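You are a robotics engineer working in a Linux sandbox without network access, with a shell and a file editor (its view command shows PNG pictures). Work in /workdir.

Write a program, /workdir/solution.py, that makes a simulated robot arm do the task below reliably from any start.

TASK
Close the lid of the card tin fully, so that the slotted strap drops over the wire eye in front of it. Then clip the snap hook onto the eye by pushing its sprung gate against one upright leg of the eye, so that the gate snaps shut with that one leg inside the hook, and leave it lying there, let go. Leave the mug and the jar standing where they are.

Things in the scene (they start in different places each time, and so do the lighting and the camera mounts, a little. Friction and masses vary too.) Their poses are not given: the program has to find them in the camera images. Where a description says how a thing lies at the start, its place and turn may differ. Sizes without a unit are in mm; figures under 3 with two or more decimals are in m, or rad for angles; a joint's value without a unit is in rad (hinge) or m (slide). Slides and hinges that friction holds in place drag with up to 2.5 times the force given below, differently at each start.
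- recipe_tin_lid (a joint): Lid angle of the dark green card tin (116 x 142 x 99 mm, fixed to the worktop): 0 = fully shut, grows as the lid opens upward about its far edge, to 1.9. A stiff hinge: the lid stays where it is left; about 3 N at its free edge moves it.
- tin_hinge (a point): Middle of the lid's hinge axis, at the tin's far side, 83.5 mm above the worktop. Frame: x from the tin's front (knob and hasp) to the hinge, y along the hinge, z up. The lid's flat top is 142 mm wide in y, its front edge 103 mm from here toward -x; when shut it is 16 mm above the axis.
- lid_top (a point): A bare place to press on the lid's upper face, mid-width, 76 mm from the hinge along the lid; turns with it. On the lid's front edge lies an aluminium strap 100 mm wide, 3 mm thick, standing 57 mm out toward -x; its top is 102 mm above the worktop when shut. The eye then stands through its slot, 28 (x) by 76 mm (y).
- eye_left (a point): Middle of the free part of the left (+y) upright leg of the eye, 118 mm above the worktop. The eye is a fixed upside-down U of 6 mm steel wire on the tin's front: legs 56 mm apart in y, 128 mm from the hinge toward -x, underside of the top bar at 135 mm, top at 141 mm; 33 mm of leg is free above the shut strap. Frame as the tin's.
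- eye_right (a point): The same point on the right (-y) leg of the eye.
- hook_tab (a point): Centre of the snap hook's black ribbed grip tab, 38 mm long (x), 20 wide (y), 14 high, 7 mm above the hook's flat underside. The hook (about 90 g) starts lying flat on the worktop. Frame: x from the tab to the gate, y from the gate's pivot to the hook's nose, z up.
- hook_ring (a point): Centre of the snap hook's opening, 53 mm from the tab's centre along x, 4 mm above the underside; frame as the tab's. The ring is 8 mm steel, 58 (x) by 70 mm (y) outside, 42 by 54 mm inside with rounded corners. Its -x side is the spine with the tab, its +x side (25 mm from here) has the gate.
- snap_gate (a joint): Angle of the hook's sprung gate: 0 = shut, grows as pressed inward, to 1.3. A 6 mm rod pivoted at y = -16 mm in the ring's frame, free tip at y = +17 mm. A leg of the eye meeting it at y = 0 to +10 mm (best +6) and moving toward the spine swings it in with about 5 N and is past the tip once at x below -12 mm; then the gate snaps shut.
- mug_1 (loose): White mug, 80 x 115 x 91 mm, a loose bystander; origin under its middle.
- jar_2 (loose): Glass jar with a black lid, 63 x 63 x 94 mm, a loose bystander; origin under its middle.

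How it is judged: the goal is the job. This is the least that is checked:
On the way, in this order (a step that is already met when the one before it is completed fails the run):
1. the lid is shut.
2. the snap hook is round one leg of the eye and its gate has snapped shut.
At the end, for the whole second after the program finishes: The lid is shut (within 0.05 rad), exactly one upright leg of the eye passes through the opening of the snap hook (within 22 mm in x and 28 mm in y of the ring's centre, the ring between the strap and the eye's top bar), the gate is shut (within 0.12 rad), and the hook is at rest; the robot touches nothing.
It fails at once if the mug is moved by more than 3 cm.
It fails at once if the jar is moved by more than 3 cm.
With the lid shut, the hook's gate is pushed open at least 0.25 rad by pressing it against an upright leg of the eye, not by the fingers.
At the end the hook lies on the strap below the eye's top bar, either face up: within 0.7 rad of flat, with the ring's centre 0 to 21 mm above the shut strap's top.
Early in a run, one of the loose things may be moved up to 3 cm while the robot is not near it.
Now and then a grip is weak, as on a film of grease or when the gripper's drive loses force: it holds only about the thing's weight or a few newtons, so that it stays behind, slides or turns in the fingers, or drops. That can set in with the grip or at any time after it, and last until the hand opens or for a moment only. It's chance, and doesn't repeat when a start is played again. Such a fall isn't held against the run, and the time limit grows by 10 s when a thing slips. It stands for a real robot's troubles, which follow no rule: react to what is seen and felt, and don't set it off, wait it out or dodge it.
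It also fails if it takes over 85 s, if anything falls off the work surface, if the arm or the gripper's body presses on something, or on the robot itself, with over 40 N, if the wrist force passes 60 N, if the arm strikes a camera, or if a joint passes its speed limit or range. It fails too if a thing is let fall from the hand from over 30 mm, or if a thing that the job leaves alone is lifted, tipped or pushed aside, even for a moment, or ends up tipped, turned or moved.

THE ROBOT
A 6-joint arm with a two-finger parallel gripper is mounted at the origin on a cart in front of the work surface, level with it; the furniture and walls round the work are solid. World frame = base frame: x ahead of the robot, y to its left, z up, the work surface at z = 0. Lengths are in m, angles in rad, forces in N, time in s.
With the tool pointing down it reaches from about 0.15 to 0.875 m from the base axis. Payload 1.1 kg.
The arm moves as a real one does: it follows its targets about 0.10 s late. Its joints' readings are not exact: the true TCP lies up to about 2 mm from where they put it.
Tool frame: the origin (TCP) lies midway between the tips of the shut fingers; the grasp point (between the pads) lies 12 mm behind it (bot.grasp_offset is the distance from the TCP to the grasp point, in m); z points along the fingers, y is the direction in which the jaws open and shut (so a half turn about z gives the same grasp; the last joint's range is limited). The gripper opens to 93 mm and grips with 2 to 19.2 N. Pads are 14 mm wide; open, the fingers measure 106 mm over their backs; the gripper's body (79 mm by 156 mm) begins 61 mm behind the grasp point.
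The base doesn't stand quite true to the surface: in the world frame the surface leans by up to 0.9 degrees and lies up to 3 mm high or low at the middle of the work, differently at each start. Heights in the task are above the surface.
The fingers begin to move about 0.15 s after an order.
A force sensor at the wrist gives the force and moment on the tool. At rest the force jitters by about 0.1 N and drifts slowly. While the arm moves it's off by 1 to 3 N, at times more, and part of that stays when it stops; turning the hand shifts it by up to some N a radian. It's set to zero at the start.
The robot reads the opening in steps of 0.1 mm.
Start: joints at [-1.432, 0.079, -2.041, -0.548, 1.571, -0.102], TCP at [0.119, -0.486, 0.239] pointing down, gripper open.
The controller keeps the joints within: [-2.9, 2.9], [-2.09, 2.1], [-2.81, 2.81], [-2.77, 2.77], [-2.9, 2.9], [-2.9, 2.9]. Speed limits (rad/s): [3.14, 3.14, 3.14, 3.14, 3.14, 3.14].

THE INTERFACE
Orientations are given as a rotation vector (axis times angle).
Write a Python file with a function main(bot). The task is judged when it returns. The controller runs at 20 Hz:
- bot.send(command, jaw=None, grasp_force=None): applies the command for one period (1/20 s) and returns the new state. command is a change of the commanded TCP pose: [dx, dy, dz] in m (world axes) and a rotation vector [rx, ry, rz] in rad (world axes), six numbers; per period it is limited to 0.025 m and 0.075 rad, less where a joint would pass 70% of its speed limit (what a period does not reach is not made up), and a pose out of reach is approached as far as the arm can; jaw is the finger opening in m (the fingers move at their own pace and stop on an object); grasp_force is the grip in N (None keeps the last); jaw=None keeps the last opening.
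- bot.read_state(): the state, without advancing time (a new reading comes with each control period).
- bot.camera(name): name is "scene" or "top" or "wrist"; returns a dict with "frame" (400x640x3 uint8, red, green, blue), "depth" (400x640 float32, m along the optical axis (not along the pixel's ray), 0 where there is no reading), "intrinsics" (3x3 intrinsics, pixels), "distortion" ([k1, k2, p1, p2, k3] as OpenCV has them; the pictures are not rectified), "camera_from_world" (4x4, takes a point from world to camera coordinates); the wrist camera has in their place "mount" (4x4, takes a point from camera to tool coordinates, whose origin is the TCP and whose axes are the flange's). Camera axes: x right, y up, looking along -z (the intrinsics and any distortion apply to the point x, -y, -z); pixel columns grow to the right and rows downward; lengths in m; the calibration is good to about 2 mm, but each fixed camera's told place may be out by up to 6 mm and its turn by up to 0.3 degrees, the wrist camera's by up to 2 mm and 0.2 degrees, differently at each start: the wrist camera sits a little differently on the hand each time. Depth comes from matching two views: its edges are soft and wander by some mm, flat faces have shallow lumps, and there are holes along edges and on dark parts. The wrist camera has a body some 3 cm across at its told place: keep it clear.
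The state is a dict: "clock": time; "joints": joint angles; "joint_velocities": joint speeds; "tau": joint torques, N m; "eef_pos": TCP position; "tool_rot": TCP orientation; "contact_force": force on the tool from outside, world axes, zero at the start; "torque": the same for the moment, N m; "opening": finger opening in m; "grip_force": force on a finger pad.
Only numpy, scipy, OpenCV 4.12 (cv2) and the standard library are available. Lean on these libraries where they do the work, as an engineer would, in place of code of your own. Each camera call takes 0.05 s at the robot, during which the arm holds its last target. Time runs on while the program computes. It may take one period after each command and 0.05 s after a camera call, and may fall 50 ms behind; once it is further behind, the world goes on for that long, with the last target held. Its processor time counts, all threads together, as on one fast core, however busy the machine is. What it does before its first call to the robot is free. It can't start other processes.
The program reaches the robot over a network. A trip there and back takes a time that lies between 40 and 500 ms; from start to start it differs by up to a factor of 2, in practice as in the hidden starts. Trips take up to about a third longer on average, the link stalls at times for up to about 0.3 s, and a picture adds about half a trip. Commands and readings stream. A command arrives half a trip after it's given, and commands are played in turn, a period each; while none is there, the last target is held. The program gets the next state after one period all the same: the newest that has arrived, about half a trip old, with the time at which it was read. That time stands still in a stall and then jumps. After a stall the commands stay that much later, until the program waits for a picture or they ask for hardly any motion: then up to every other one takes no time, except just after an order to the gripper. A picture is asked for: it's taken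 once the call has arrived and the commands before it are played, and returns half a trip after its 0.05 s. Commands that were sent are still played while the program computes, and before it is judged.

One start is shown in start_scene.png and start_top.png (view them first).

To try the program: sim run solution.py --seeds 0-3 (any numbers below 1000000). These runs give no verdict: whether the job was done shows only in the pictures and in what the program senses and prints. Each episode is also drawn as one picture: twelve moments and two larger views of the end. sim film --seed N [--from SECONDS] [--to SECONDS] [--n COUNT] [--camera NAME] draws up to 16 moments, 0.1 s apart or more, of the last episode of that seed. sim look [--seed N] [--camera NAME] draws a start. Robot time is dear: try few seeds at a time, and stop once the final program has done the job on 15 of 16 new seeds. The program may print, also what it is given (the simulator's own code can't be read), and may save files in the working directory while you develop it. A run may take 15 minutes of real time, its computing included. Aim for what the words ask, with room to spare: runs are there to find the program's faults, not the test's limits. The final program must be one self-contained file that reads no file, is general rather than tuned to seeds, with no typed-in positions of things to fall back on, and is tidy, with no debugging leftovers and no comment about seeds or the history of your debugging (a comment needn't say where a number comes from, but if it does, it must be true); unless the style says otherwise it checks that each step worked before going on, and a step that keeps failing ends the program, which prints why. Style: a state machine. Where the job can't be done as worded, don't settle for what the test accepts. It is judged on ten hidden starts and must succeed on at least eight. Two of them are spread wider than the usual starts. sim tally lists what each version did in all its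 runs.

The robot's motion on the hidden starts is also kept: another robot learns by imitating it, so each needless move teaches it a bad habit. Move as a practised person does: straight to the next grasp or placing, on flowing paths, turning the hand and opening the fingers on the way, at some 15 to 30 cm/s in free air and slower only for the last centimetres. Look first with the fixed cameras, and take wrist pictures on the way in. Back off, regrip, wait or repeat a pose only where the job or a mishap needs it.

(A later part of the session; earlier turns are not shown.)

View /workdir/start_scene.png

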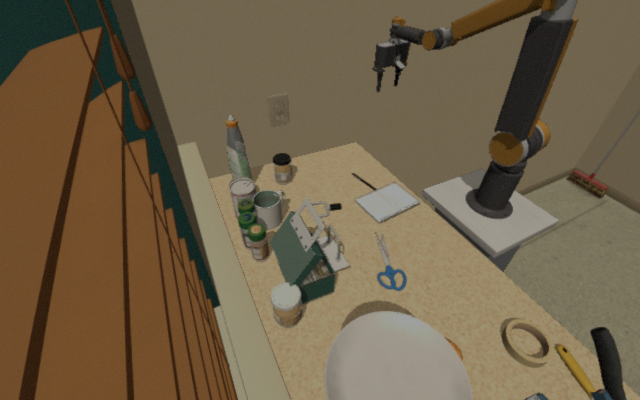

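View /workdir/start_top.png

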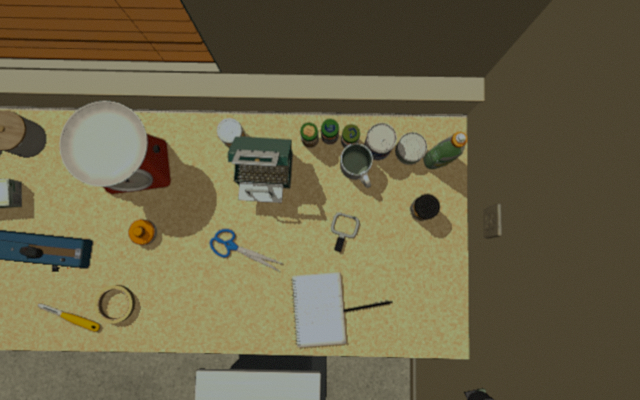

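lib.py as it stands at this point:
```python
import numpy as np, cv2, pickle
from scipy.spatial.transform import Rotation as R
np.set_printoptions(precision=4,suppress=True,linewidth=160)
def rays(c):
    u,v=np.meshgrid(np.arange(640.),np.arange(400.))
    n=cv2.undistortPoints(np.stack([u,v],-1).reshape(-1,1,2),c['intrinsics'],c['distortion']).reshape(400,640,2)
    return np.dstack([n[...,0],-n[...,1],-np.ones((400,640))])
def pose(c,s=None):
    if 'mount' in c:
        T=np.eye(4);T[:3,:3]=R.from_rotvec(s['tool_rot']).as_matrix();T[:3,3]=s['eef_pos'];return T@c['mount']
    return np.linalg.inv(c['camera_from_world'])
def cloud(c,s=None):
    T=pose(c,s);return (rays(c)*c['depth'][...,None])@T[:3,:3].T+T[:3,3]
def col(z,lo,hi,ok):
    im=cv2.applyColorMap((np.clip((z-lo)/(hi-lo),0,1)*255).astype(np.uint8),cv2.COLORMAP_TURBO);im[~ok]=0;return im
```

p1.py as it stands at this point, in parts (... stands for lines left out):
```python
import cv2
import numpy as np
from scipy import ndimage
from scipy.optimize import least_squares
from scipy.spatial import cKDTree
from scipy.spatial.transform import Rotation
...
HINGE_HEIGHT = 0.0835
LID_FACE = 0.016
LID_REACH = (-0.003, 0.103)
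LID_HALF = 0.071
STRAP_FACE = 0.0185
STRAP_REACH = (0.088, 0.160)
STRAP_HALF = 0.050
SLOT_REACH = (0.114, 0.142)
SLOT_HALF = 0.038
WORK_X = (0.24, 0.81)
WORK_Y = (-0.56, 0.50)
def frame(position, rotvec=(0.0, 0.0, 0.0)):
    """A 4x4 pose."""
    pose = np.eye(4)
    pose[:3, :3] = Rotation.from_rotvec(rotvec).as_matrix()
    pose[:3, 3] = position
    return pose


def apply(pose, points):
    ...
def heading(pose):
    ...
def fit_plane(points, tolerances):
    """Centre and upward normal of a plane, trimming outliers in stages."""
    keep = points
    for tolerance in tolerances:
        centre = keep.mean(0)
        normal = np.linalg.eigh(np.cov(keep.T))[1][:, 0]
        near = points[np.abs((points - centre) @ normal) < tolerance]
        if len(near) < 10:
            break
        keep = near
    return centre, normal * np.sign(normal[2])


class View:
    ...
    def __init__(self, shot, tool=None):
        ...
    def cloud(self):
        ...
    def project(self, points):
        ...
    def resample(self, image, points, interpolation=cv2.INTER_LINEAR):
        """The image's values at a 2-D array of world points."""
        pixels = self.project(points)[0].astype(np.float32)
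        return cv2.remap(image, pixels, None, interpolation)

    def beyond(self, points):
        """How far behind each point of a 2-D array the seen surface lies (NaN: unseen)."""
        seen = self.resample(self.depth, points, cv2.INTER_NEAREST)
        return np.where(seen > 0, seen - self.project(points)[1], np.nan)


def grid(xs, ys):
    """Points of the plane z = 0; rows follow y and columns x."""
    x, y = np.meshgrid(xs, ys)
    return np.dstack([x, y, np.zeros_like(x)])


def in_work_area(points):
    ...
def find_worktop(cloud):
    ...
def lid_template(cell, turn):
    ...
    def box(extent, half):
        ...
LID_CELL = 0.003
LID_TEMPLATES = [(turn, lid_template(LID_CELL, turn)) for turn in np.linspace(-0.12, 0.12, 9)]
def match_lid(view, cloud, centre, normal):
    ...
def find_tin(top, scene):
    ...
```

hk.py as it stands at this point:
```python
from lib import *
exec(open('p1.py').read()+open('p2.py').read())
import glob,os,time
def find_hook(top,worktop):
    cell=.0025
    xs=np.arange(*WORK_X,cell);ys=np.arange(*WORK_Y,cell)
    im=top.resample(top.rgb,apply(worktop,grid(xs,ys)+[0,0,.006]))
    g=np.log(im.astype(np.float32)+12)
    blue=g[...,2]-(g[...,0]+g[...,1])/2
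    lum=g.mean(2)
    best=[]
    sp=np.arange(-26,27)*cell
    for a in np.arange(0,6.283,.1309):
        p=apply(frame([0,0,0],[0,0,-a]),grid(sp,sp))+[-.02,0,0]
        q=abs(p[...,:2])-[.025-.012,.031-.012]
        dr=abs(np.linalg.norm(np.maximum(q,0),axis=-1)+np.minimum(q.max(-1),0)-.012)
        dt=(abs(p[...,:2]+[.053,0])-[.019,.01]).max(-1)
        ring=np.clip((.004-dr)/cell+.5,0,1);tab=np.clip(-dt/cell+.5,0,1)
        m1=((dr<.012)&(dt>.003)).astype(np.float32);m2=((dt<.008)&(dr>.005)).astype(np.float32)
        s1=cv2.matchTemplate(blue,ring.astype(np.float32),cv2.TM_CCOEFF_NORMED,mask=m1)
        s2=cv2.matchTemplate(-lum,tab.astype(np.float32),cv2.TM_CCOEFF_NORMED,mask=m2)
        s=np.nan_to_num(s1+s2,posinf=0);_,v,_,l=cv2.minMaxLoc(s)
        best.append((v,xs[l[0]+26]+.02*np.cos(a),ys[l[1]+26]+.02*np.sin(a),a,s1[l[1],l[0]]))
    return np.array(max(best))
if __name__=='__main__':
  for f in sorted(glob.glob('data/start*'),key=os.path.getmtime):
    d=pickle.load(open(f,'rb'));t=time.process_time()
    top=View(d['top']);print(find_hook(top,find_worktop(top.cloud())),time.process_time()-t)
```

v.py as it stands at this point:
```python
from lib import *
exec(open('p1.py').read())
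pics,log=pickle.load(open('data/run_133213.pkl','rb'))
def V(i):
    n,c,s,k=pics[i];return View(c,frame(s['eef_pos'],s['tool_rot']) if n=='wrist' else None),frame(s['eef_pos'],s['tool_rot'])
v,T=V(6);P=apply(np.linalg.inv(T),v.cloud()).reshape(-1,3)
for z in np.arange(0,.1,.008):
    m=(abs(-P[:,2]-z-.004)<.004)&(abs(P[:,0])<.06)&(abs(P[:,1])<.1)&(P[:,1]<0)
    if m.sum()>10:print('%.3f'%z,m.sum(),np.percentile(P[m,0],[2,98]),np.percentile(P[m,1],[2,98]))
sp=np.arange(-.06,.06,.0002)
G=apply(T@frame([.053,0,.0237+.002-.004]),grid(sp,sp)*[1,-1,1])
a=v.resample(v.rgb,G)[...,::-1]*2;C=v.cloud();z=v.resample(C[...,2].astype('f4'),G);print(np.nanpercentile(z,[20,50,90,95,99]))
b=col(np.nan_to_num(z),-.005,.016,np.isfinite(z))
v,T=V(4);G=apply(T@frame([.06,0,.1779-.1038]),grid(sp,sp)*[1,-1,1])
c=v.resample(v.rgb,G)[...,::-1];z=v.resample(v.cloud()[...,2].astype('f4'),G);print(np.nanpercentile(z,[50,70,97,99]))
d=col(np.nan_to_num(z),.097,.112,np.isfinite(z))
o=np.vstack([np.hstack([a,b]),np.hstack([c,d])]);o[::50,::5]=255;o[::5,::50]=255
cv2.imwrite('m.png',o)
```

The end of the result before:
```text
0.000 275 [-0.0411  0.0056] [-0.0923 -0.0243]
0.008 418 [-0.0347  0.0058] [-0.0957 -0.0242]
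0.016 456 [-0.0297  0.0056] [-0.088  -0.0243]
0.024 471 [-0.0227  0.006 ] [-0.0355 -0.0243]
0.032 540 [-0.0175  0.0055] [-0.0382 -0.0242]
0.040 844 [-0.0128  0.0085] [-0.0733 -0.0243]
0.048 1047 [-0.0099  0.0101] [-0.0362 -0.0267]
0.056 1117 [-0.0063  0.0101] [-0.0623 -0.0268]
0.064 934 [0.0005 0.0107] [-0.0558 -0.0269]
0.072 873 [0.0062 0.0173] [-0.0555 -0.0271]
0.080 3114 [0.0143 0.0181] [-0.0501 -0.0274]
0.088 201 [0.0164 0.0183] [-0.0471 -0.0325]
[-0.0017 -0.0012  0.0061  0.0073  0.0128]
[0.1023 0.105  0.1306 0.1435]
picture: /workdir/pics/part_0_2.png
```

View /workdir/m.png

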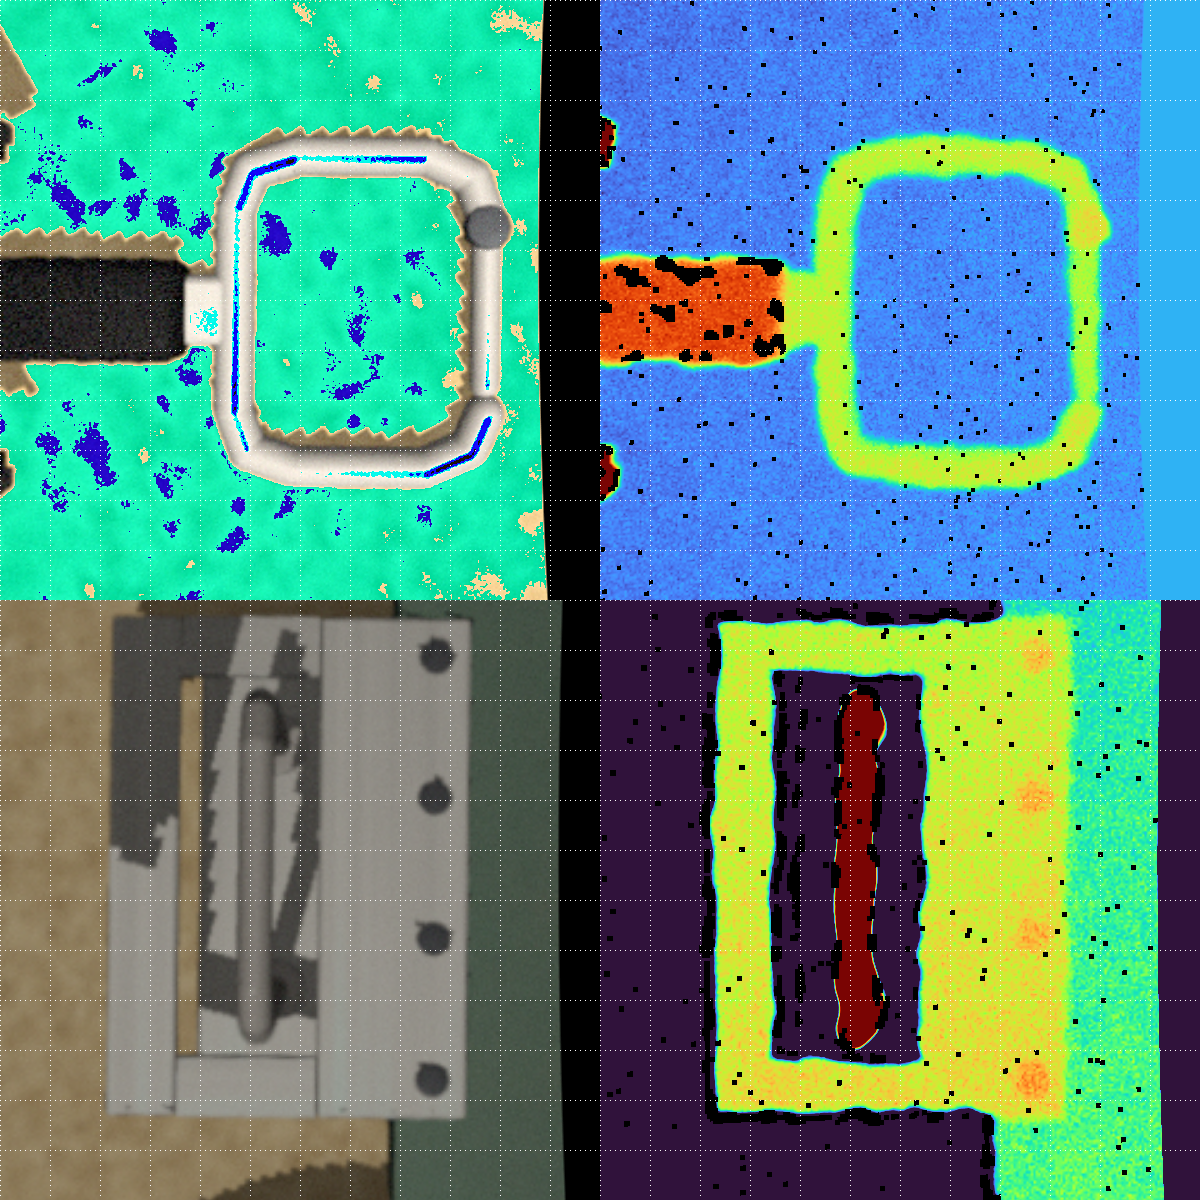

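```bash
cd /workdir; cat > solution.py <<'E'
"""Shut the card tin's lid, then clip the snap hook onto one leg of its eye.

The fixed cameras give the rough poses of the tin and the hook; wrist depth
pictures refine them and check each step. The job is the state machine `Job`.
"""
import cv2
import numpy as np
from scipy import ndimage
from scipy.optimize import least_squares
from scipy.spatial import cKDTree
from scipy.spatial.transform import Rotation

cv2.setNumThreads(1)

# The tin, in its hinge's frame. A "reach" is a distance from the hinge along the lid.
HINGE_HEIGHT = 0.0835
LID_FACE, LID_REACH, LID_HALF = 0.016, (-0.003, 0.103), 0.071
STRAP_FACE, STRAP_REACH, STRAP_HALF = 0.0185, (0.088, 0.160), 0.050
SLOT_REACH, SLOT_HALF = (0.114, 0.142), 0.038
EYE_REACH, EYE_HALF, EYE_BAR = 0.128, 0.028, 0.0545
LEG = np.array([-EYE_REACH, -EYE_HALF, STRAP_FACE])     # the right leg, at the strap's top

# The hook, in its ring's frame with z up whichever face is up.
RING_HALF, RING_CORNER, WIRE = np.array([0.025, 0.031]), 0.012, 0.004
TAB_X, TAB_HALF, TAB_RISE = -0.053, np.array([0.019, 0.010]), 0.010
GATE_Y = 0.006          # where the leg meets the gate
LEG_HOME = -0.016       # the leg's x when the hook is pushed home
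LEG_PAST = -0.012       # the leg's x from which the gate can shut

# The hand's parts as (centre, half size), with z up from the TCP.
HAND = [([0.0, 0.0, 0.136], [0.040, 0.078, 0.064]),
        ([0.0, 0.0, 0.050], [0.010, 0.040, 0.025]),
        ([0.066, 0.0, 0.145], [0.020, 0.030, 0.020])]
JAW_OPEN, JAW_EMPTY, JAW_ON_TAB = 0.046, 0.012, 0.026
GRIP_FIRM, GRIP_LIGHT = 19.2, 6.0
WRIST_RANGE = 2.7

WORK_X, WORK_Y = (0.24, 0.81), (-0.56, 0.50)
PERIOD = 0.05
ACCELERATION = 0.7
FAST, NEAR, CAREFUL, CREEP = 0.30, 0.15, 0.05, 0.012
TURN_ARM = 0.22         # a radian of turn counts as this much path
DOWN = np.diag([1.0, -1.0, -1.0, 1.0])


# ---------------------------------------------------------------- geometry

def frame(position, rotvec=(0.0, 0.0, 0.0)):
    """A 4x4 pose."""
    pose = np.eye(4)
    pose[:3, :3] = Rotation.from_rotvec(rotvec).as_matrix()
    pose[:3, 3] = position
    return pose


def apply(pose, points):
    return np.asarray(points) @ pose[:3, :3].T + pose[:3, 3]


def local(pose, points):
    return (np.asarray(points) - pose[:3, 3]) @ pose[:3, :3]


def heading(pose):
    return np.arctan2(pose[1, 0], pose[0, 0])


def pose_of(place):
    """The upright frame of a place (x, y, z, yaw, lean)."""
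    return frame(place[:3], [0, 0, place[3]]) @ frame([0, 0, 0], [0, place[4], 0])


def place_of(pose):
    return np.r_[pose[:3, 3], heading(pose), -np.arcsin(pose[2, 0])]


def raised(place, height):
    return place + [0, 0, height, 0, 0]


def grid(xs, ys):
    """Points of the plane z = 0; rows follow y and columns x."""
    x, y = np.meshgrid(xs, ys)
    return np.dstack([x, y, np.zeros_like(x)])


def box_distance(points, half):
    """Signed distance to a box centred on the origin."""
    excess = np.abs(points) - half
    return np.linalg.norm(np.maximum(excess, 0), axis=-1) + np.minimum(excess.max(-1), 0)


def fit_plane(points, tolerances):
    """Centre and upward normal of a plane, trimming outliers in stages."""
    keep = points
    for tolerance in tolerances:
        centre = keep.mean(0)
        normal = np.linalg.eigh(np.cov(keep.T))[1][:, 0]
        near = points[np.abs((points - centre) @ normal) < tolerance]
        if len(near) < 10:
            break
        keep = near
    return centre, normal * np.sign(normal[2])


def in_work_area(points):
    x, y = points[..., 0], points[..., 1]
    return (x > WORK_X[0]) & (x < WORK_X[1]) & (y > WORK_Y[0]) & (y < WORK_Y[1])


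# ---------------------------------------------------------------- pictures

class View:
    """One picture, with the world point of every pixel (NaN where there is none)."""

    def __init__(self, shot, hand):
        self.rgb, self.depth = shot["frame"], shot["depth"].copy()
        self.matrix = np.asarray(shot["intrinsics"], float)
        self.distortion = np.asarray(shot["distortion"], float)
        on_wrist = "mount" in shot
        pose = hand @ DOWN @ shot["mount"] if on_wrist else np.linalg.inv(shot["camera_from_world"])
        self.pose = pose @ DOWN
        rows, columns = self.depth.shape
        pixels = grid(np.arange(columns * 1.0), np.arange(rows * 1.0))[..., :2]
        flat = cv2.undistortPoints(pixels.reshape(-1, 1, 2), self.matrix, self.distortion)
        depth = np.where(self.depth > 0, self.depth, np.nan)[..., None]
        self.cloud = apply(self.pose, np.dstack([flat.reshape(rows, columns, 2) * depth, depth]))
        if on_wrist:
            x, y, z = np.moveaxis(local(hand, self.cloud), -1, 0)
            fingers = (z > -0.002) & (np.abs(x) < 0.009 + 0.25 * z) & (np.abs(y) < 0.09)
            fingers = cv2.dilate(fingers.astype(np.uint8), np.ones((15, 15))) > 0
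            self.depth[fingers], self.cloud[fingers] = 0, np.nan

    def resample(self, image, points, interpolation=cv2.INTER_LINEAR):
        """The image's values at a 2-D array of world points."""
        seen = local(self.pose, points)
        flat = np.clip(seen[..., :2] / np.maximum(seen[..., 2:], 1e-3), -1.5, 1.5)
        flat *= 1 + self.distortion[0] * (flat ** 2).sum(-1, keepdims=True)
        pixels = flat * np.diag(self.matrix)[:2] + self.matrix[:2, 2]
        return cv2.remap(image, pixels.astype(np.float32), None, interpolation)

    def beyond(self, points):
        """How far behind each point of a 2-D array the seen surface lies (NaN: unseen)."""
        seen = self.resample(self.depth, points, cv2.INTER_NEAREST)
        return np.where(seen > 0, seen - local(self.pose, points)[..., 2], np.nan)

    def wires(self, near):
        """Points on the axes of wires and rods at about the distance of `near`."""
        per_metre = self.matrix[0, 0] / max(local(self.pose, near)[2], 0.1)

        def window(size):
            return np.ones((int(size * per_metre) | 1,) * 2, np.uint8)

        behind = cv2.morphologyEx(self.depth, cv2.MORPH_CLOSE, window(0.013))
        nearest = cv2.erode(np.where(self.depth > 0, self.depth, np.float32(9)), window(0.005))
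        crest = (self.depth > 0) & (behind - self.depth > 0.004) & (self.depth - nearest < 0.0025)
        points = self.cloud[::2, ::2][crest[::2, ::2]]
        rays = points - self.pose[:3, 3]
        return points + 0.003 * rays / np.linalg.norm(rays, axis=1, keepdims=True)

    def darkness(self):
        """1 on black parts, 0 on anything lighter."""
        light = cv2.blur(self.rgb.astype(np.float32).mean(2), (3, 3))
        return np.clip((0.4 - light / np.percentile(light, 80)) / 0.15, 0, 1).astype(np.float32)


# ---------------------------------------------------------------- the tin

def find_worktop(views):
    """A frame in the worktop. The cameras' heights are less sure than the base's 3 mm."""
    middle = np.array([np.mean(WORK_X), np.mean(WORK_Y), 0.0])
    heights, normals = [], []
    for view in views:
        points = view.cloud[::3, ::3].reshape(-1, 3)
        points = points[in_work_area(points) & (np.abs(points[:, 2]) < 0.03)]
        centre, normal = fit_plane(points, (0.012, 0.007, 0.005, 0.005))
        heights.append((centre - middle) @ normal)
        normals.append(normal)
    height = np.clip(0.5 * np.mean(heights), -0.003, 0.003)
    return frame(middle + [0, 0, height], np.cross([0, 0, 1], np.mean(normals, axis=0)))


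def lid_shape(points):
    """Which points of the lid's plane lie on the lid or its strap."""
    reach, side = -points[..., 0], np.abs(points[..., 1])

    def within(extent, half):
        return (reach > extent[0]) & (reach < extent[1]) & (side < half)

    return ((within(LID_REACH, LID_HALF) | within(STRAP_REACH, STRAP_HALF))
            & ~within(SLOT_REACH, SLOT_HALF))


def lid_template(turn):
    """Positive on the lid and strap, negative just off them, centred on LID_MIDDLE."""
    span = np.arange(-35, 36) * LID_CELL
    solid = lid_shape(apply(frame(LID_MIDDLE, [0, 0, -turn]), grid(span, span)))
    near = ndimage.distance_transform_edt(~solid) * LID_CELL < 0.015
    return ((2.0 * solid - near) / near.sum()).astype(np.float32)


LID_CELL = 0.003
LID_MIDDLE = np.array([-0.08, 0.0, LID_FACE])
LID_TEMPLATES = [(turn, lid_template(turn)) for turn in np.linspace(-0.16, 0.16, 11)]


def match_lid(view, centre, normal, yaw=None):
    """Match the lid's outline in the plane near (centre, normal): score and lid frame."""
    points = view.cloud[np.linalg.norm(view.cloud - centre, axis=-1) < 0.06]
    points = points[np.abs((points - centre) @ normal) < 0.015]
    if len(points) < 100:
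        return 0.0, None
    centre, normal = fit_plane(points, (0.008, 0.005, 0.004, 0.003, 0.003))
    yaw = np.arctan2(normal[1], normal[0]) if yaw is None else yaw
    along = np.cross([-np.sin(yaw), np.cos(yaw), 0], normal)
    along /= np.linalg.norm(along)
    plane = frame(centre)
    plane[:3, :3] = np.column_stack([along, np.cross(normal, along), normal])
    span = np.arange(-0.18, 0.18, LID_CELL)
    gap = view.beyond(apply(plane, grid(span, span))) * max(abs(normal @ view.pose[:3, 2]), 0.4)
    evidence = (np.abs(gap) < 0.007).astype(np.float32) - (gap > 0.007)
    best = (0.0, None)
    for turn, template in LID_TEMPLATES:
        _, score, _, corner = cv2.minMaxLoc(cv2.matchTemplate(evidence, template, cv2.TM_CCORR))
        if score > best[0]:
            x, y = span[np.array(corner) + len(template) // 2]
            best = (score, plane @ frame([x, y, 0], [0, 0, turn]) @ frame(-LID_MIDDLE))
    return best


def lid_place(lid):
    """Hinge position, yaw and opening angle of a lid frame."""
    return np.r_[lid[:3, 3], np.arctan2(-lid[0, 1], lid[1, 1]), np.arctan2(-lid[2, 0], lid[2, 2])]


def find_tin(top, scene, worktop):
    """The open lid's place (hinge position, yaw, angle) from the fixed cameras, or None."""
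    height = local(worktop, top.cloud)[..., 2]
    smooth = cv2.GaussianBlur(np.nan_to_num(top.cloud), (0, 0), 1.5)
    smooth /= cv2.GaussianBlur(np.isfinite(height) * 1.0, (0, 0), 1.5)[..., None] + 1e-9
    normals = np.cross(np.gradient(smooth, axis=0), np.gradient(smooth, axis=1))
    normals /= np.linalg.norm(normals, axis=-1, keepdims=True) + 1e-12
    sloping = (in_work_area(top.cloud) & (height > 0.09) & (height < 0.21)
               & (normals[..., 0] > 0.2) & (np.abs(normals[..., 1]) < normals[..., 0]))
    labels, _ = ndimage.label(ndimage.binary_opening(sloping, np.ones((3, 5))))
    found = []
    for label in 1 + np.argsort(-np.bincount(labels.ravel())[1:])[:4]:
        centre, normal = fit_plane(top.cloud[labels == label], (0.006, 0.004, 0.003))
        matches = [match_lid(view, centre, normal) for view in (top, scene)]
        matches = [(score, lid_place(lid)) for score, lid in matches if score > 0.4
                   and abs(local(worktop, lid[:3, 3])[2] - HINGE_HEIGHT) < 0.03]
        if matches:
            scores, places = zip(*matches)
            found.append((sum(scores), np.average(places, axis=0, weights=np.power(scores, 4))))
    if not found:
        return None
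    place = max(found, key=lambda entry: entry[0])[1]
    place[2] += HINGE_HEIGHT - local(worktop, place[:3])[2]
    return place


def measure_tin(view, tin):
    """The hinge frame and the nearly shut lid's angle from a wrist picture, or None."""
    score, lid = match_lid(view, apply(tin, [-0.11, 0, STRAP_FACE]), tin[:3, 2], heading(tin))
    if score < 0.3:
        return None
    xs, ys = np.arange(-0.18, -0.07, 0.001), np.arange(-0.09, 0.09, 0.001)
    points = grid(xs, ys) + [0, 0, STRAP_FACE]
    seen = local(lid, view.resample(view.cloud, apply(lid, points), cv2.INTER_NEAREST))
    strap = ndimage.binary_erosion(lid_shape(points), iterations=4) & (points[..., 0] < -0.104)
    strap &= np.abs(seen[..., 2] - STRAP_FACE) < 0.007
    if strap.sum() < 200:
        return None
    lid = lid @ frame([0, 0, np.median(seen[strap][:, 2]) - STRAP_FACE])
    gap = view.beyond(apply(lid, points))
    known = gap > -0.008
    solid = cv2.GaussianBlur((known & (gap < 0.008)).astype(np.float32), (0, 0), 1.5)
    solid /= cv2.GaussianBlur(known.astype(np.float32), (0, 0), 1.5) + 1e-3
    model = cv2.GaussianBlur(lid_shape(points).astype(np.float32), (0, 0), 1.5)
    try:
        _, warp = cv2.findTransformECC(
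            model, solid, np.eye(2, 3, dtype=np.float32), cv2.MOTION_EUCLIDEAN,
            (cv2.TERM_CRITERIA_COUNT, 25, 0), known.astype(np.uint8), 3)
    except cv2.error:
        return None
    corner = frame([xs[0], ys[0], 0])
    shift = frame([*warp[:, 2] * 0.001, 0], [0, 0, np.arctan2(warp[1, 0], warp[0, 0])])
    lid = lid @ corner @ shift @ np.linalg.inv(corner)

    # The eye is fixed, so its height over the strap tells the lid's angle.
    slot = frame(apply(lid, [-EYE_REACH, 0, STRAP_FACE]), [0, 0, lid_place(lid)[3]])
    wires = local(slot, view.wires(slot[:3, 3] + [0, 0, 0.03]))
    bar = wires[(box_distance(wires[:, :2], [0.008, 0.018]) < 0) & (wires[:, 2] > 0.01)]
    if len(bar) < 15:
        return None
    rise = np.median(bar[:, 2])
    angle = (EYE_BAR - STRAP_FACE - rise) / EYE_REACH
    shut = slot @ frame([np.median(bar[:, 0]) + EYE_REACH, 0, rise - EYE_BAR])
    return shut, angle


def tin_surface(tin):
    """Points on the shut tin's top and on its eye."""
    points = grid(np.arange(-0.16, 0.005, 0.004), np.arange(-0.072, 0.073, 0.004))
    top = points[lid_shape(points)]
    eye = grid([-EYE_REACH], np.linspace(-0.031, 0.031, 16))[:, 0] + [0, 0, EYE_BAR]
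    return apply(tin, np.vstack([top + [0, 0, STRAP_FACE], top, top - [0, 0, 0.015], eye]))


# ---------------------------------------------------------------- the hook

def ring_distance(points):
    """Signed distance from the ring's centre line, in the ring's plane."""
    return box_distance(points[..., :2], RING_HALF - RING_CORNER) - RING_CORNER


def hook_templates(yaw):
    """Zero-mean templates of the ring and of the tab, centred on the ring."""
    span = np.arange(-32, 33) * HOOK_CELL
    points = apply(frame([0, 0, 0], [0, 0, -yaw]), grid(span, span))
    ring = np.abs(ring_distance(points)) - WIRE
    tab = box_distance(points[..., :2] - [TAB_X, 0], TAB_HALF)
    templates = []
    for own, other in ((ring, tab), (tab, ring)):
        inside = np.clip(0.3 - own / HOOK_CELL, 0, 1)
        around = (own > 0.002) & (own < 0.009) & (other > 0.004)
        templates.append((inside / inside.sum() - around / around.sum()).astype(np.float32))
    return templates


def ring_line():
    """Points along the ring's centre line."""
    points = grid(*[np.arange(-0.032, 0.0321, 0.002)] * 2).reshape(-1, 3)
    return points[np.abs(ring_distance(points)) < 0.00101]


HOOK_CELL = 0.0025
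HOOK_TEMPLATES = [(yaw, *hook_templates(yaw)) for yaw in np.linspace(-np.pi, np.pi, 49)[1:]]
RING_LINE = ring_line()


def match_hook(ring_map, dark_map, xs, ys):
    """The best (score, x, y, yaw) for each yaw in maps of ring-like and dark cells, best first."""
    matches = []
    for yaw, ring, tab in HOOK_TEMPLATES:
        pad = len(ring) // 2
        scores = [np.maximum(cv2.matchTemplate(np.pad(image, pad), template, cv2.TM_CCORR), 0)
                  for image, template in ((ring_map, ring), (dark_map, tab))]
        _, score, _, (column, row) = cv2.minMaxLoc(scores[0] * np.sqrt(scores[1]))
        matches.append((score, xs[column], ys[row], yaw))
    return sorted(matches, reverse=True)


def spot_hook(view, worktop):
    """Score and rough pose of the hook lying on the worktop, from a fixed camera's colours."""
    xs, ys = np.arange(*WORK_X, HOOK_CELL), np.arange(*WORK_Y, HOOK_CELL)
    points = grid(xs, ys)
    points[..., 2] = WIRE + 0.002 - local(worktop, points)[..., 2]
    clear = ~(view.beyond(points) < -0.04)
    colours = view.resample(view.rgb, points)
    change = np.log((colours + np.float32(12)) / (cv2.medianBlur(colours, 11) + np.float32(12)))
    greyer = change[..., 2] - change[..., :2].mean(2)
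    ring_map = np.clip(np.maximum(greyer / 0.25, -change.mean(2) / 0.8), 0, 1) * clear
    dark_map = view.resample(view.darkness(), points) * clear
    score, x, y, yaw = match_hook(ring_map, dark_map, xs, ys)[0]
    return score, frame([x, y, WIRE - local(worktop, [x, y, 0])[2]], [0, 0, yaw])


def covered(wires, points):
    """The share of the points that have a seen wire at them."""
    return np.mean(cKDTree(wires).query(points)[0] < 0.003) if len(wires) else 0.0


def fit_ring(wires, guesses):
    """The ring's pose that fits the wire points best from any of the guesses, or None."""
    def offsets(change, points):
        moved = local(frame(change[:3], change[3:]), points)
        return np.r_[ring_distance(moved), moved[:, 2]]

    best, best_share = None, 0.55
    for pose in guesses:
        for reach in (0.011, 0.006, 0.0035):
            points = local(pose, wires)
            points = points[np.hypot(ring_distance(points), points[:, 2]) < reach]
            if len(points) < 30:
                break
            fit = least_squares(offsets, np.zeros(6), args=(points[::len(points) // 300 + 1],),
                                loss="cauchy", f_scale=reach / 3, x_scale=[1, 1, 1, 30, 30, 30],
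                                max_nfev=15)
            pose = pose @ frame(fit.x[:3], fit.x[3:])
        share = covered(wires, apply(pose, RING_LINE))
        if share > best_share:
            best, best_share = pose, share
        if best_share > 0.85:
            break
    return best


def locate_hook(view, near):
    """The pose of the hook lying anywhere around `near` in a wrist picture, or None."""
    wires = view.wires(near)
    xs, ys = (near[k] + np.arange(-70, 71) * HOOK_CELL for k in (0, 1))
    edges = [np.r_[axis, axis[-1] + HOOK_CELL] - HOOK_CELL / 2 for axis in (ys, xs)]

    def tally(points, weights=None):
        return np.histogram2d(points[:, 1], points[:, 0], edges, weights=weights)[0]

    seen = view.depth > 0
    dark_map = tally(view.cloud[seen], view.darkness()[seen]) / (tally(view.cloud[seen]) + 1e-3)
    maps = np.float32(tally(wires) > 0), np.float32(dark_map)
    guesses = []
    for score, x, y, yaw in match_hook(*maps, xs, ys)[:4]:
        flat = frame([x, y, 0], [0, 0, yaw])
        points = local(flat, wires)
        points = points[np.abs(ring_distance(points)) < WIRE]
        if score > 0.15 and len(points) > 30:
            centre, normal = fit_plane(points, (0.01, 0.005, 0.003))
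            guesses.append(flat @ frame([0, 0, centre @ normal / normal[2]],
                                        np.cross([0, 0, 1], normal)))
    return fit_ring(wires, guesses)


def hook_face(view, hook):
    """+1 if the hook lies face up, -1 if face down: the tab stands proud of one face only."""
    points = local(hook, view.cloud[view.depth > 0])
    tab = points[box_distance(points - [TAB_X + 0.005, 0, 0.007], [0.011, 0.006, 0.01]) < 0]
    return -1 if len(tab) > 20 and np.median(tab[:, 2]) < (TAB_RISE + WIRE) / 2 else 1


def gate_is_shut(wires, hook):
    gate = grid([RING_HALF[0]], np.linspace(-0.011, 0.011, 12))[:, 0]
    return covered(wires, apply(hook, gate)) > 0.75


def clearance(place, obstacles):
    """The gap between the hand at a place and the obstacles, ignoring a few stray points."""
    points = local(pose_of(place), obstacles)
    gaps = np.min([box_distance(points - centre, half) for centre, half in HAND], axis=0)
    return np.partition(gaps, 4)[4]


# ---------------------------------------------------------------- motion

def rounded_path(corners, speeds, radius):
    """Dense places through blended corners, with a speed cap and a distance for each."""
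    scale = np.array([1, 1, 1, TURN_ARM, TURN_ARM])
    corners = np.array(corners) * scale
    lengths = np.linalg.norm(np.diff(corners, axis=0), axis=1) + 1e-9
    directions = np.diff(corners, axis=0) / lengths[:, None]
    share = np.linspace(0, 1, 40)[:, None]
    points, caps, start = [], [], corners[0]
    for k, speed in enumerate(speeds):
        corner, last = corners[k + 1], k + 1 == len(speeds)
        cut = 0.0 if last else min(radius, lengths[k] / 2, lengths[k + 1] / 2)
        entry = corner - cut * directions[k]
        points.append(start + share * (entry - start))
        caps.append(np.full(len(share), speed))
        if not last:
            start = corner + cut * directions[k + 1]
            points.append((1 - share) ** 2 * entry + 2 * share * (1 - share) * corner
                          + share ** 2 * start)
            bend = np.linalg.norm(directions[k + 1] - directions[k])
            turning = np.sqrt(2 * ACCELERATION * cut / (bend + 1e-6)) + 0.01
            caps.append(np.minimum(np.where(share[:, 0] < 0.5, speed, speeds[k + 1]), turning))
    points, caps = np.vstack(points), np.concatenate(caps)
    along = np.r_[0, np.cumsum(np.linalg.norm(np.diff(points, axis=0), axis=1))]
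    even = np.linspace(0, along[-1], int(along[-1] / 0.0003) + 3)
    points = np.column_stack([np.interp(even, along, column) for column in points.T])
    return points / scale, np.interp(even, along, caps), even


def trajectory(corners, speeds, radius):
    """One place per period, from rest to rest."""
    points, caps, along = rounded_path(corners, speeds, radius)
    caps[[0, -1]] = 0
    gain = 2 * ACCELERATION * along
    rising = np.minimum.accumulate(caps ** 2 - gain) + gain
    falling = np.minimum.accumulate((caps ** 2 + gain)[::-1])[::-1] - gain
    speed = np.sqrt(np.maximum(np.minimum(rising, falling), 0))
    times = np.r_[0, np.cumsum(2 * np.diff(along) / (speed[1:] + speed[:-1] + 1e-9))]
    ticks = np.linspace(0, times[-1], int(times[-1] / PERIOD) + 3)[1:]
    return np.column_stack([np.interp(ticks, times, column) for column in points.T])


class Arm:
    """The robot. Its target is a place (x, y, z, yaw, lean) of the downward pointing hand."""

    def __init__(self, bot):
        self.bot = bot
        self.state = bot.read_state()
        self.target = place_of(self.hand())
        self.unheard = 0

    def hand(self):
        """The measured TCP frame, turned so that z points up the fingers."""
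        return frame(self.state["eef_pos"], self.state["tool_rot"]) @ DOWN

    def force(self):
        return np.array(self.state["contact_force"])

    def holding(self):
        return self.state["opening"] > JAW_EMPTY

    def step(self, place, jaw=None, grip=None):
        turn = Rotation.from_matrix(pose_of(place)[:3, :3] @ pose_of(self.target)[:3, :3].T)
        clock = self.state["clock"]
        self.state = self.bot.send(np.r_[place[:3] - self.target[:3], turn.as_rotvec()], jaw, grip)
        self.target = place
        self.unheard = 0 if self.state["clock"] > clock else self.unheard + 1

    def move(self, places, speeds, radius=0.05, jaw=None, jaw_above=-np.inf, stop=None):
        """Flow through the places; return False if stop() ends the move early.

        The jaw is ordered once the TCP is above `jaw_above`. A slow move with
        a stop condition is feeling for contact, so it waits out a stalled link.
        """
        for place in trajectory([self.target, *places], speeds, radius):
            slow = np.linalg.norm(place[:3] - self.target[:3]) < 1.5 * CREEP * PERIOD
            while stop and slow and self.unheard > 1:
                self.step(self.target)
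            if place[2] > jaw_above:
                self.step(place, jaw)
                jaw = None
            else:
                self.step(place)
            if stop and stop():
                return False
        return True

    def meets(self, limit):
        """A stop condition: the force has changed by more than the limit."""
        start = self.force()
        return lambda: np.linalg.norm(self.force() - start) > limit

    def set_jaw(self, opening, grip, done):
        """Order the fingers and wait until done(state), for 1.5 s at most."""
        self.step(self.target, opening, grip)
        for _ in range(30):
            if done(self.state):
                return True
            self.step(self.target)
        return False

    def look(self, name="wrist"):
        """Take a picture; for a wrist picture the arm first catches up with its target."""
        for _ in range(3 if name == "wrist" else 0):
            self.step(self.target)
        shot = self.bot.camera(name)
        self.state = self.bot.read_state()
        return View(shot, self.hand())

    def resync(self):
        """Adopt the measured place if the free arm has not reached its target."""
        measured = place_of(self.hand())
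        measured[3] = np.unwrap([self.target[3], measured[3]])[1]
        error = np.abs(measured - self.target)
        if error[:3].max() > 0.004 or error[3:].max() > 0.03:
            self.target = measured


# ---------------------------------------------------------------- the job

class Job:
    """Each state is a method that does one step, checks it and returns the next state."""

    MAX_VISITS = 6

    def __init__(self, bot):
        self.arm = Arm(bot)
        self.trouble = "nothing went wrong"
        self.worktop = self.clutter = None
        self.tin = self.lid_angle = None
        self.hook = self.home = self.in_hand = None
        self.face = 1
        self.visits = {}

    def run(self):
        state = self.survey
        while state is not None:
            name = state.__name__
            self.visits[name] = self.visits.get(name, 0) + 1
            if self.visits[name] > self.MAX_VISITS:
                print(f"Giving up: '{name}' keeps failing ({self.trouble}).")
                return
            state = state()
        print("Done: the lid is shut and the hook lies clipped round one leg of the eye.")

    def mishap(self, trouble, state):
        self.trouble = trouble
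        print(f"{self.arm.state['clock']:.1f} s: {trouble}; next: {state.__name__}")
        return state

    def over_tin(self, x, y, height):
        """The place in line with the tin at (x, y), at a height above the shut strap."""
        return place_of(self.tin @ frame([x, y, STRAP_FACE + height]))

    def leg_in(self, hook):
        """The nearer leg's (x, y) in the hook's own frame."""
        legs = local(hook, apply(self.tin, [LEG, LEG * [1, -1, 1]]))[:, :2] * [1, self.face]
        return legs[np.argmin(np.linalg.norm(legs, axis=1))]

    def is_clipped(self, wires, hook):
        return box_distance(self.leg_in(hook), RING_HALF - WIRE) < 0 and gate_is_shut(wires, hook)

    def clip_place(self, leg_x, gap):
        """The hand's place with the held hook level, `gap` above the strap, the leg at leg_x."""
        underside = WIRE if self.face > 0 else TAB_RISE
        ring = self.tin @ frame(LEG + [-leg_x, -self.face * GATE_Y, underside + gap])
        place = place_of(ring @ np.linalg.inv(self.in_hand))
        place[:3] += ring[:3, 3] - apply(pose_of(place), self.in_hand[:3, 3])
        return place

    def ready_place(self):
        """The hand's place with the held hook just short of the strap."""
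        return self.clip_place(0.072, 0.010)

    def see_held_hook(self):
        """Measure how the hook sits in the hand: the wires seen and its pose (or None)."""
        view, hand = self.arm.look(), self.arm.hand()
        expected = hand @ self.in_hand
        wires = view.wires(expected[:3, 3])
        guesses = [hand @ frame([slide, 0, 0], [0, droop, 0]) @ self.in_hand
                   for droop in (0, 0.2) for slide in (0, -0.012, 0.012)]
        hook = fit_ring(wires, guesses)
        if hook is not None:
            self.in_hand = np.linalg.inv(hand) @ hook
        return wires, hook

    def survey(self):
        top, scene = self.arm.look("top"), self.arm.look("scene")
        self.worktop = find_worktop([top, scene])
        lid = find_tin(top, scene, self.worktop)
        if lid is None:
            return self.mishap("the tin's lid is not in sight", self.survey)
        self.tin, self.lid_angle = frame(lid[:3], [0, 0, lid[3]]), lid[4]
        score, self.hook = spot_hook(top, self.worktop)
        if score < 0.15:
            return self.mishap("the hook is not in sight", self.survey)
        points = top.cloud[in_work_area(top.cloud) & (top.cloud[..., 2] > 0.04)]
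        off_tin = box_distance(local(self.tin, points)[:, :2] + [0.08, 0], [0.1, 0.09]) > 0
        self.clutter = points[off_tin]
        return self.shut_lid

    def shut_lid(self):
        """Follow the lid round its hinge with shut fingers until it is felt to stop."""
        def on_lid(angle, lift=0.0):
            # A steep lid is met further out, which keeps the hand's body above the strap.
            reach = np.interp(angle, (0.5, 1.2), (0.078, 0.100))
            lid = self.tin @ frame([0, 0, 0], [0, angle, 0])
            return np.r_[apply(lid, [-reach, -0.028, LID_FACE + lift]), heading(self.tin), 0]

        def lid_stopped():
            force = self.arm.force()
            if self.arm.target[2] > nearly_shut[2]:
                drag.append(force[2])
                return np.linalg.norm(force) > 30
            return force[2] > (min(np.median(drag[-5:]) + 7, 20) if first_try else 20)

        first_try, drag = self.visits["shut_lid"] == 1, [0.0]
        angle = max(self.lid_angle, 0.2)
        before, nearly_shut = on_lid(angle, 0.025), on_lid(0.1)
        strap_end = self.tin[2, 3] + STRAP_REACH[1] * np.sin(angle) + STRAP_FACE * np.cos(angle)
        over = raised(before, max(strap_end + 0.03 - before[2], 0.04))
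        arc = [on_lid(a) for a in np.linspace(angle, 0.1, int(angle / 0.15) + 1)]
        self.arm.move([over, before, *arc, raised(nearly_shut, -0.024)],
                      [FAST, NEAR] + [0.1] * len(arc) + [CREEP], 0.04, jaw=0.0, stop=lid_stopped)
        return self.check_lid

    def check_lid(self):
        here = self.arm.target
        self.arm.move([raised(here, 0.07), self.over_tin(-0.16, -0.028, 0.075)], [NEAR, FAST],
                      jaw=JAW_OPEN, jaw_above=here[2] + 0.025)
        found = measure_tin(self.arm.look(), self.tin)
        self.arm.resync()
        if found is None:
            self.lid_angle = 0.3
            return self.mishap("the strap is not seen round the eye", self.shut_lid)
        self.tin, self.lid_angle = found
        if self.lid_angle > 0.025:
            return self.mishap("the lid is still ajar", self.shut_lid)
        return self.grasp_hook

    def reachable(self, place):
        """The place with its yaw brought within the last joint's range."""
        azimuth = np.arctan2(place[1], place[0])
        turn = np.unwrap([azimuth, place[3]])[1] - azimuth
        return np.r_[place[:3], azimuth + np.clip(turn, -WRIST_RANGE, WRIST_RANGE), place[4]]

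    def choose_grasp(self, obstacles):
        """The grasp nearest the ring and most upright that leaves the hand room."""
        underside = WIRE if self.face > 0 else TAB_RISE
        options = []
        for lean in (0.0, -0.2, 0.2, -0.4, 0.4, -0.6):
            for along in (0.008, 0.0, -0.008):
                tip = [TAB_X + along, 0, 0.003 + 0.006 * abs(lean) - underside]
                place = self.reachable(np.r_[apply(self.hook, tip), heading(self.hook), lean])
                room = min(clearance(place, obstacles), 0.012)
                options.append((room - 0.008 * abs(lean) + 0.1 * along, place))
        return max(options, key=lambda option: option[0])[1]

    def grasp_hook(self):
        """Come in over the hook, look at it, and take it by the tab."""
        obstacles = np.vstack([self.clutter, tin_surface(self.tin)])
        lookout = self.reachable(np.r_[apply(self.hook, [-0.04, 0, 0.08]), heading(self.hook), 0])
        beneath = obstacles[np.linalg.norm(obstacles[:, :2] - lookout[:2], axis=1) < 0.055, 2]
        lookout[2] = max(lookout[2], beneath.max(initial=0) + 0.025)
        path = [lookout]
        if np.linalg.norm(lookout[:2] - self.arm.target[:2]) > 0.04:
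            path.insert(0, raised(lookout, max(self.tin[2, 3] + 0.07 - lookout[2], 0.02)))
        self.arm.move(path, [FAST] * len(path), jaw=JAW_OPEN)
        view = self.arm.look()
        self.arm.resync()
        hook = locate_hook(view, self.hook[:3, 3])
        if hook is None:
            return self.mishap("the hook is not where it was expected", self.search)
        self.hook, self.face = hook, hook_face(view, hook)
        self.home = hook if self.home is None else self.home

        seen = view.cloud[::3, ::3]
        grasp = self.choose_grasp(np.vstack([obstacles, seen[seen[..., 2] > hook[2, 3] + 0.03]]))
        if not self.arm.move([raised(grasp, 0.04), raised(grasp, 0.012), grasp],
                             [NEAR, NEAR, CAREFUL], stop=self.arm.meets(12)):
            if self.arm.target[2] > grasp[2] + 0.006:
                return self.mishap("the hand met something above the hook", self.grasp_hook)
            self.arm.move([raised(self.arm.target, 0.004)], [CAREFUL])
        self.arm.set_jaw(0.0, GRIP_FIRM,
                         lambda state: state["opening"] < JAW_ON_TAB and state["grip_force"] > 10)
        if not JAW_EMPTY < self.arm.state["opening"] < JAW_ON_TAB:
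            self.let_go()
            return self.mishap("the fingers missed the tab", self.grasp_hook)
        held = place_of(np.linalg.inv(self.arm.hand()) @ hook)
        self.in_hand = pose_of(held * [1, 0, 1, 0, 1])
        at_eye = hook[2, 3] > self.tin[2, 3] and box_distance(self.leg_in(hook), RING_HALF) < 0.005
        return self.check_clip if at_eye else self.carry

    def carry(self):
        """Lift the hook and bring it round in front of the strap."""
        here, ready = self.arm.target, self.ready_place()
        lifted = raised(here, max(ready[2] + 0.015 - here[2], 0.06))
        path = [lifted, ready]
        start, end = local(self.tin, lifted[:3]), local(self.tin, ready[:3])
        if start[0] > end[0] + 0.03:
            side = np.clip(start[1], -0.14, 0.14)
            path.insert(1, np.r_[apply(self.tin, [end[0] + 0.015, side, start[2]]), ready[3:]])
        bumped = self.arm.meets(20)
        self.arm.move(path, [FAST] * len(path), stop=lambda: bumped() or not self.arm.holding())
        return self.push_on

    def push_on(self):
        """Check the grip, then drive the gate against the leg until the leg is past it."""
        hook = self.see_held_hook()[1] if self.arm.holding() else None
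        if not self.arm.holding():
            return self.mishap("the hook has left the fingers", self.search)
        if hook is None or np.abs(self.clip_place(0, 0)[3:] - [heading(self.tin), 0]).max() > 0.8:
            return self.mishap("the hook has turned in the fingers", self.put_back)
        if np.linalg.norm(self.ready_place()[:3] - self.arm.target[:3]) > 0.03:
            return self.mishap("the hook is not in front of the strap", self.put_back)
        self.arm.move([self.clip_place(0.058, 0.006), self.clip_place(0.036, 0.005),
                       self.clip_place(LEG_HOME, 0.004)], [NEAR, NEAR, CAREFUL],
                      stop=self.arm.meets(18))
        return self.check_clip

    def check_clip(self):
        wires, hook = self.see_held_hook()
        if not self.arm.holding():
            return self.mishap("the hook has left the fingers", self.verify)
        if hook is not None and self.is_clipped(wires, hook):
            self.hook = hook
            return self.release
        if hook is not None:
            x, y = self.leg_in(hook)
            home = self.clip_place(LEG_HOME - 0.001, 0.003)
            fingers_clear = local(self.tin, home[:3])[0] < -EYE_REACH - 0.013
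            if x > LEG_HOME + 0.002 and -0.006 < y < 0.016 and fingers_clear:
                self.arm.move([home], [CAREFUL], stop=self.arm.meets(18))
                return self.mishap("the leg was not past the gate", self.check_clip)
        if not self.arm.move([self.ready_place()], [CAREFUL], stop=self.arm.meets(12)):
            return self.mishap("the hook is caught on the eye", self.release)
        return self.mishap("the hook did not go onto the leg", self.push_on)

    def let_go(self):
        self.arm.set_jaw(JAW_OPEN, GRIP_FIRM, lambda state: state["opening"] > 0.03)

    def release(self):
        """Lay the hook on the strap and open the fingers."""
        self.hook = self.arm.hand() @ self.in_hand
        underside = WIRE if self.face > 0 else TAB_RISE
        gap = local(self.tin, apply(self.hook, [TAB_X + 0.019, 0, -underside]))[2] - STRAP_FACE
        self.arm.move([raised(self.arm.target, -np.clip(gap - 0.001, 0, 0.015))], [CAREFUL])
        self.let_go()
        return self.verify

    def verify(self):
        """Rise clear and see that the hook lies flat and clipped on the shut lid."""
        if not self.arm.holding():
            self.let_go()
        self.arm.move([raised(self.arm.target, 0.05)], [NEAR])
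        view = self.arm.look()
        expected = self.arm.hand() @ self.in_hand
        expected = frame([*expected[:2, 3], self.tin[2, 3] + STRAP_FACE + WIRE],
                         [0, 0, heading(expected)])
        wires = view.wires(expected[:3, 3])
        hook = fit_ring(wires, [expected])
        hook = locate_hook(view, expected[:3, 3]) if hook is None else hook
        if hook is None:
            return self.mishap("the hook is not on the strap", self.search)
        self.hook = hook
        height = local(self.tin, hook[:3, 3])[2] - STRAP_FACE
        if self.is_clipped(wires, hook) and hook[2, 2] > np.cos(0.5) and 0 < height < 0.018:
            return None
        return self.mishap("the hook does not lie clipped on the strap", self.grasp_hook)

    def put_back(self):
        """Trail the hook down flat where it first lay, so as to take it afresh."""
        def at_home(x, height):
            return self.reachable(np.r_[apply(self.home, [TAB_X + x, 0, height]),
                                        heading(self.home), 0])

        over = at_home(0.07, 0.125)
        self.arm.move([over], [FAST], stop=lambda: not self.arm.holding())
        self.arm.step(self.arm.target, grip=GRIP_LIGHT)
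        if not self.arm.holding():
            return self.mishap("the hook has left the fingers", self.search)
        self.arm.move([at_home(0.07, 0.09), at_home(0.04, 0.06), at_home(0.0, 0.004)],
                      [NEAR, 0.08, 0.08], stop=self.arm.meets(15))
        self.let_go()
        self.hook = self.home
        return self.grasp_hook

    def search(self):
        """Find a dropped hook: below the hand first, then with the fixed cameras."""
        here = self.arm.target
        lookout = np.r_[here[:2], max(here[2], 0.13), here[3], 0]
        if local(self.tin, here[:3])[0] > -0.2 or here[2] < 0.1:
            lookout[2] = max(here[2], 0.16)
        self.arm.move([lookout], [FAST], jaw=JAW_OPEN)
        hook = locate_hook(self.arm.look(), np.r_[here[:2], 0.0])
        if hook is not None:
            self.hook = hook
            return self.grasp_hook
        score, hook = max((spot_hook(self.arm.look(name), self.worktop)
                           for name in ("top", "scene")), key=lambda match: match[0])
        if score > 0.25:
            self.hook = hook
            return self.grasp_hook
        swing = 0.45 if here[1] < -0.2 else -0.45
        aside = apply(frame([0, 0, 0], [0, 0, swing]), [*here[:2], 0.17])
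        self.arm.move([raised(lookout, 0.17 - lookout[2]), np.r_[aside, here[3], 0]], [FAST, FAST])
        return self.mishap("the hook is not in sight", self.search)


def main(bot):
    Job(bot).run()
E
cat > v.py <<'E'
from lib import *
from solution import *
import glob,os,time
for f in sorted(glob.glob('data/start*'),key=os.path.getmtime):
    d=pickle.load(open(f,'rb'));t=time.process_time()
    top,scene=View(d['top'],None),View(d['scene'],None);t1=time.process_time()
    wt=find_worktop([top,scene]);lid=find_tin(top,scene,wt);t2=time.process_time()
    s,h=spot_hook(top,wt);t3=time.process_time();s2,h2=spot_hook(scene,wt)
    j=Job.__new__(Job);j.tin=frame(lid[:3],[0,0,lid[3]]);j.hook=h;j.face=1
    points = top.cloud[in_work_area(top.cloud) & (top.cloud[..., 2] > 0.04)]
    ob=np.vstack([points[box_distance(local(j.tin, points)[:, :2] + [0.08, 0], [0.1, 0.09]) > 0],tin_surface(j.tin)])
    g=j.choose_grasp(ob)
    print(lid,'%.2f'%s,place_of(h)[[0,1,3]],'%.2f'%s2,(place_of(h2)-place_of(h))[[0,1,3]],'lean',g[4],'x %.3f'%local(h,g[:3])[0],'clr %.3f'%clearance(g,ob))
print(t1-t,t2-t1,t3-t2)
pics,log=pickle.load(open('data/run_133213.pkl','rb'))
def V(i):
    n,c,s,k=pics[i];return View(c,frame(s['eef_pos'],s['tool_rot'])@DOWN)
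tin=frame([0.7372,0.0184,0.0822],[0,0,-.271])
for i in(3,4):
  for k in range(3):
    v=V(i);t=time.process_time();r=measure_tin(v,tin@frame(np.random.uniform(-.01,.01,3),[0,0,np.random.uniform(-.1,.1)]));print(place_of(r[0]),apply(r[0],LEG),r[1],time.process_time()-t)
for i in(5,6):
    v=V(i);t=time.process_time();h=locate_hook(v,np.array([.47,-.29,0]));w=v.wires(h[:3,3]);print(place_of(h),covered(w,apply(h,RING_LINE)),gate_is_shut(w,h),hook_face(v,h),time.process_time()-t)
E
python3 v.py
```

```text
[ 0.7359  0.0206  0.0844 -0.2534  0.5689] 0.69 [ 0.47   -0.2875  0.5236] 0.33 [-0.0025  0.0125  0.    ] lean 0.0 x -0.045 clr 0.068
[0.7174 0.1354 0.0815 0.3543 0.6438] 0.67 [ 0.5675 -0.27    0.1309] 0.27 [0.0125 0.     0.    ] lean 0.0 x -0.045 clr 0.063
[ 0.6484 -0.0277  0.0847 -0.2081  0.6138] 0.17 [ 0.5325 -0.2725  0.3927] 0.26 [0.0075 0.01   0.    ] lean 0.0 x -0.045 clr 0.082
[ 0.7351  0.0017  0.0861 -0.0582  0.5866] 0.66 [ 0.6025 -0.155   0.2618] 0.02 [-0.03    0.015   0.6545] lean 0.0 x -0.045 clr 0.022
[ 0.7037  0.1256  0.0844 -0.1695  0.7424] 0.29 [ 0.515  -0.1775  0.5236] 0.23 [ 0.0075 -0.0025  0.    ] lean 0.0 x -0.045 clr 0.095
[ 0.7022  0.1156  0.0815 -0.0097  0.9725] 0.48 [ 0.455  -0.2525  0.5236] 0.11 [ 0.005 -0.01   0.   ] lean 0.0 x -0.045 clr 0.113
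[0.7446 0.0387 0.0827 0.3082 0.5173] 0.08 [ 0.4975  0.4475 -0.1309] 0.17 [ 0.0075 -0.6875 -0.5236] lean 0.0 x -0.045 clr -0.010
[0.6947 0.1328 0.0891 0.3666 0.7135] 0.42 [ 0.5775 -0.185   0.1309] 0.17 [-0.005   0.0075  0.    ] lean 0.0 x -0.045 clr 0.066
[ 0.6187 -0.0538  0.0835  0.051   0.879 ] 0.53 [ 0.485  -0.2075 -0.2618] 0.05 [-0.045   0.05    1.1781] lean 0.0 x -0.045 clr 0.014
[ 0.7276  0.026   0.0838 -0.1724  0.5394] 0.48 [ 0.5775 -0.235  -0.5236] 0.22 [0.0075 0.005  0.    ] lean 0.0 x -0.045 clr 0.057
[ 0.7116  0.0737  0.0858 -0.3775  0.4878] 0.35 [ 0.6225 -0.105  -0.1309] 0.08 [0.     0.0025 0.    ] lean 0.0 x -0.045 clr 0.056
[ 0.675  -0.0853  0.0837 -0.2185  0.8859] 0.71 [ 0.47   -0.3475 -0.5236] 0.14 [0.005  0.005  0.1309] lean 0.0 x -0.045 clr 0.093
[0.731  0.1285 0.0844 0.3166 0.7127] 0.53 [ 0.56   -0.3425 -0.1309] 0.06 [-0.255   0.7725  1.1781] lean 0.0 x -0.045 clr 0.009
[ 0.7363  0.0145  0.0854 -0.0984  0.7067] 0.09 [ 0.5075 -0.3825  0.    ] 0.26 [-0.0075  0.005   0.1309] lean 0.0 x -0.045 clr 0.048
[0.6923 0.099  0.0835 0.1051 0.7766] 0.63 [ 0.5575 -0.1925  0.6545] 0.05 [-0.25    0.6275  0.3927] lean 0.0 x -0.045 clr 0.031
[ 0.7433  0.021   0.084  -0.0144  0.9652] 0.06 [ 0.765  -0.5125  0.6545] 0.24 [-0.255   0.28   -0.5236] lean -0.6 x -0.061 clr -0.023
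0.20543025999999998 0.5233230439999943 0.44502867700000337
[ 0.7348  0.0148  0.0872 -0.2484 -0.    ] [0.6039 0.0191 0.1057] 0.004392652346801558 0.1491258490000007
[ 0.7343  0.0133  0.0872 -0.2603 -0.    ] [0.6034 0.0192 0.1057] 0.004148246513840633 0.15279025800000312
[ 0.7339  0.0119  0.0872 -0.2696 -0.    ] [0.6031 0.019  0.1057] 0.004464241578559054 0.14499548399999895
[ 0.7382  0.0148  0.0863 -0.2464 -0.    ] [0.6072 0.0188 0.1048] 0.004375133672119581 0.13967604299999437
[ 0.7377  0.0135  0.0863 -0.2571 -0.    ] [0.6068 0.019  0.1048] 0.004464546188784227 0.14409946399999995
[ 0.7374  0.0127  0.0863 -0.2617 -0.    ] [0.6065 0.0188 0.1048] 0.003975200043620478 0.14668847500000481
[ 0.4792 -0.28   -0.      0.5384 -0.0031] 1.0 True 1 0.47922176199999456
[ 0.4788 -0.2801  0.0035  0.5617  0.0007] 1.0 True 1 0.5060873029999939
```

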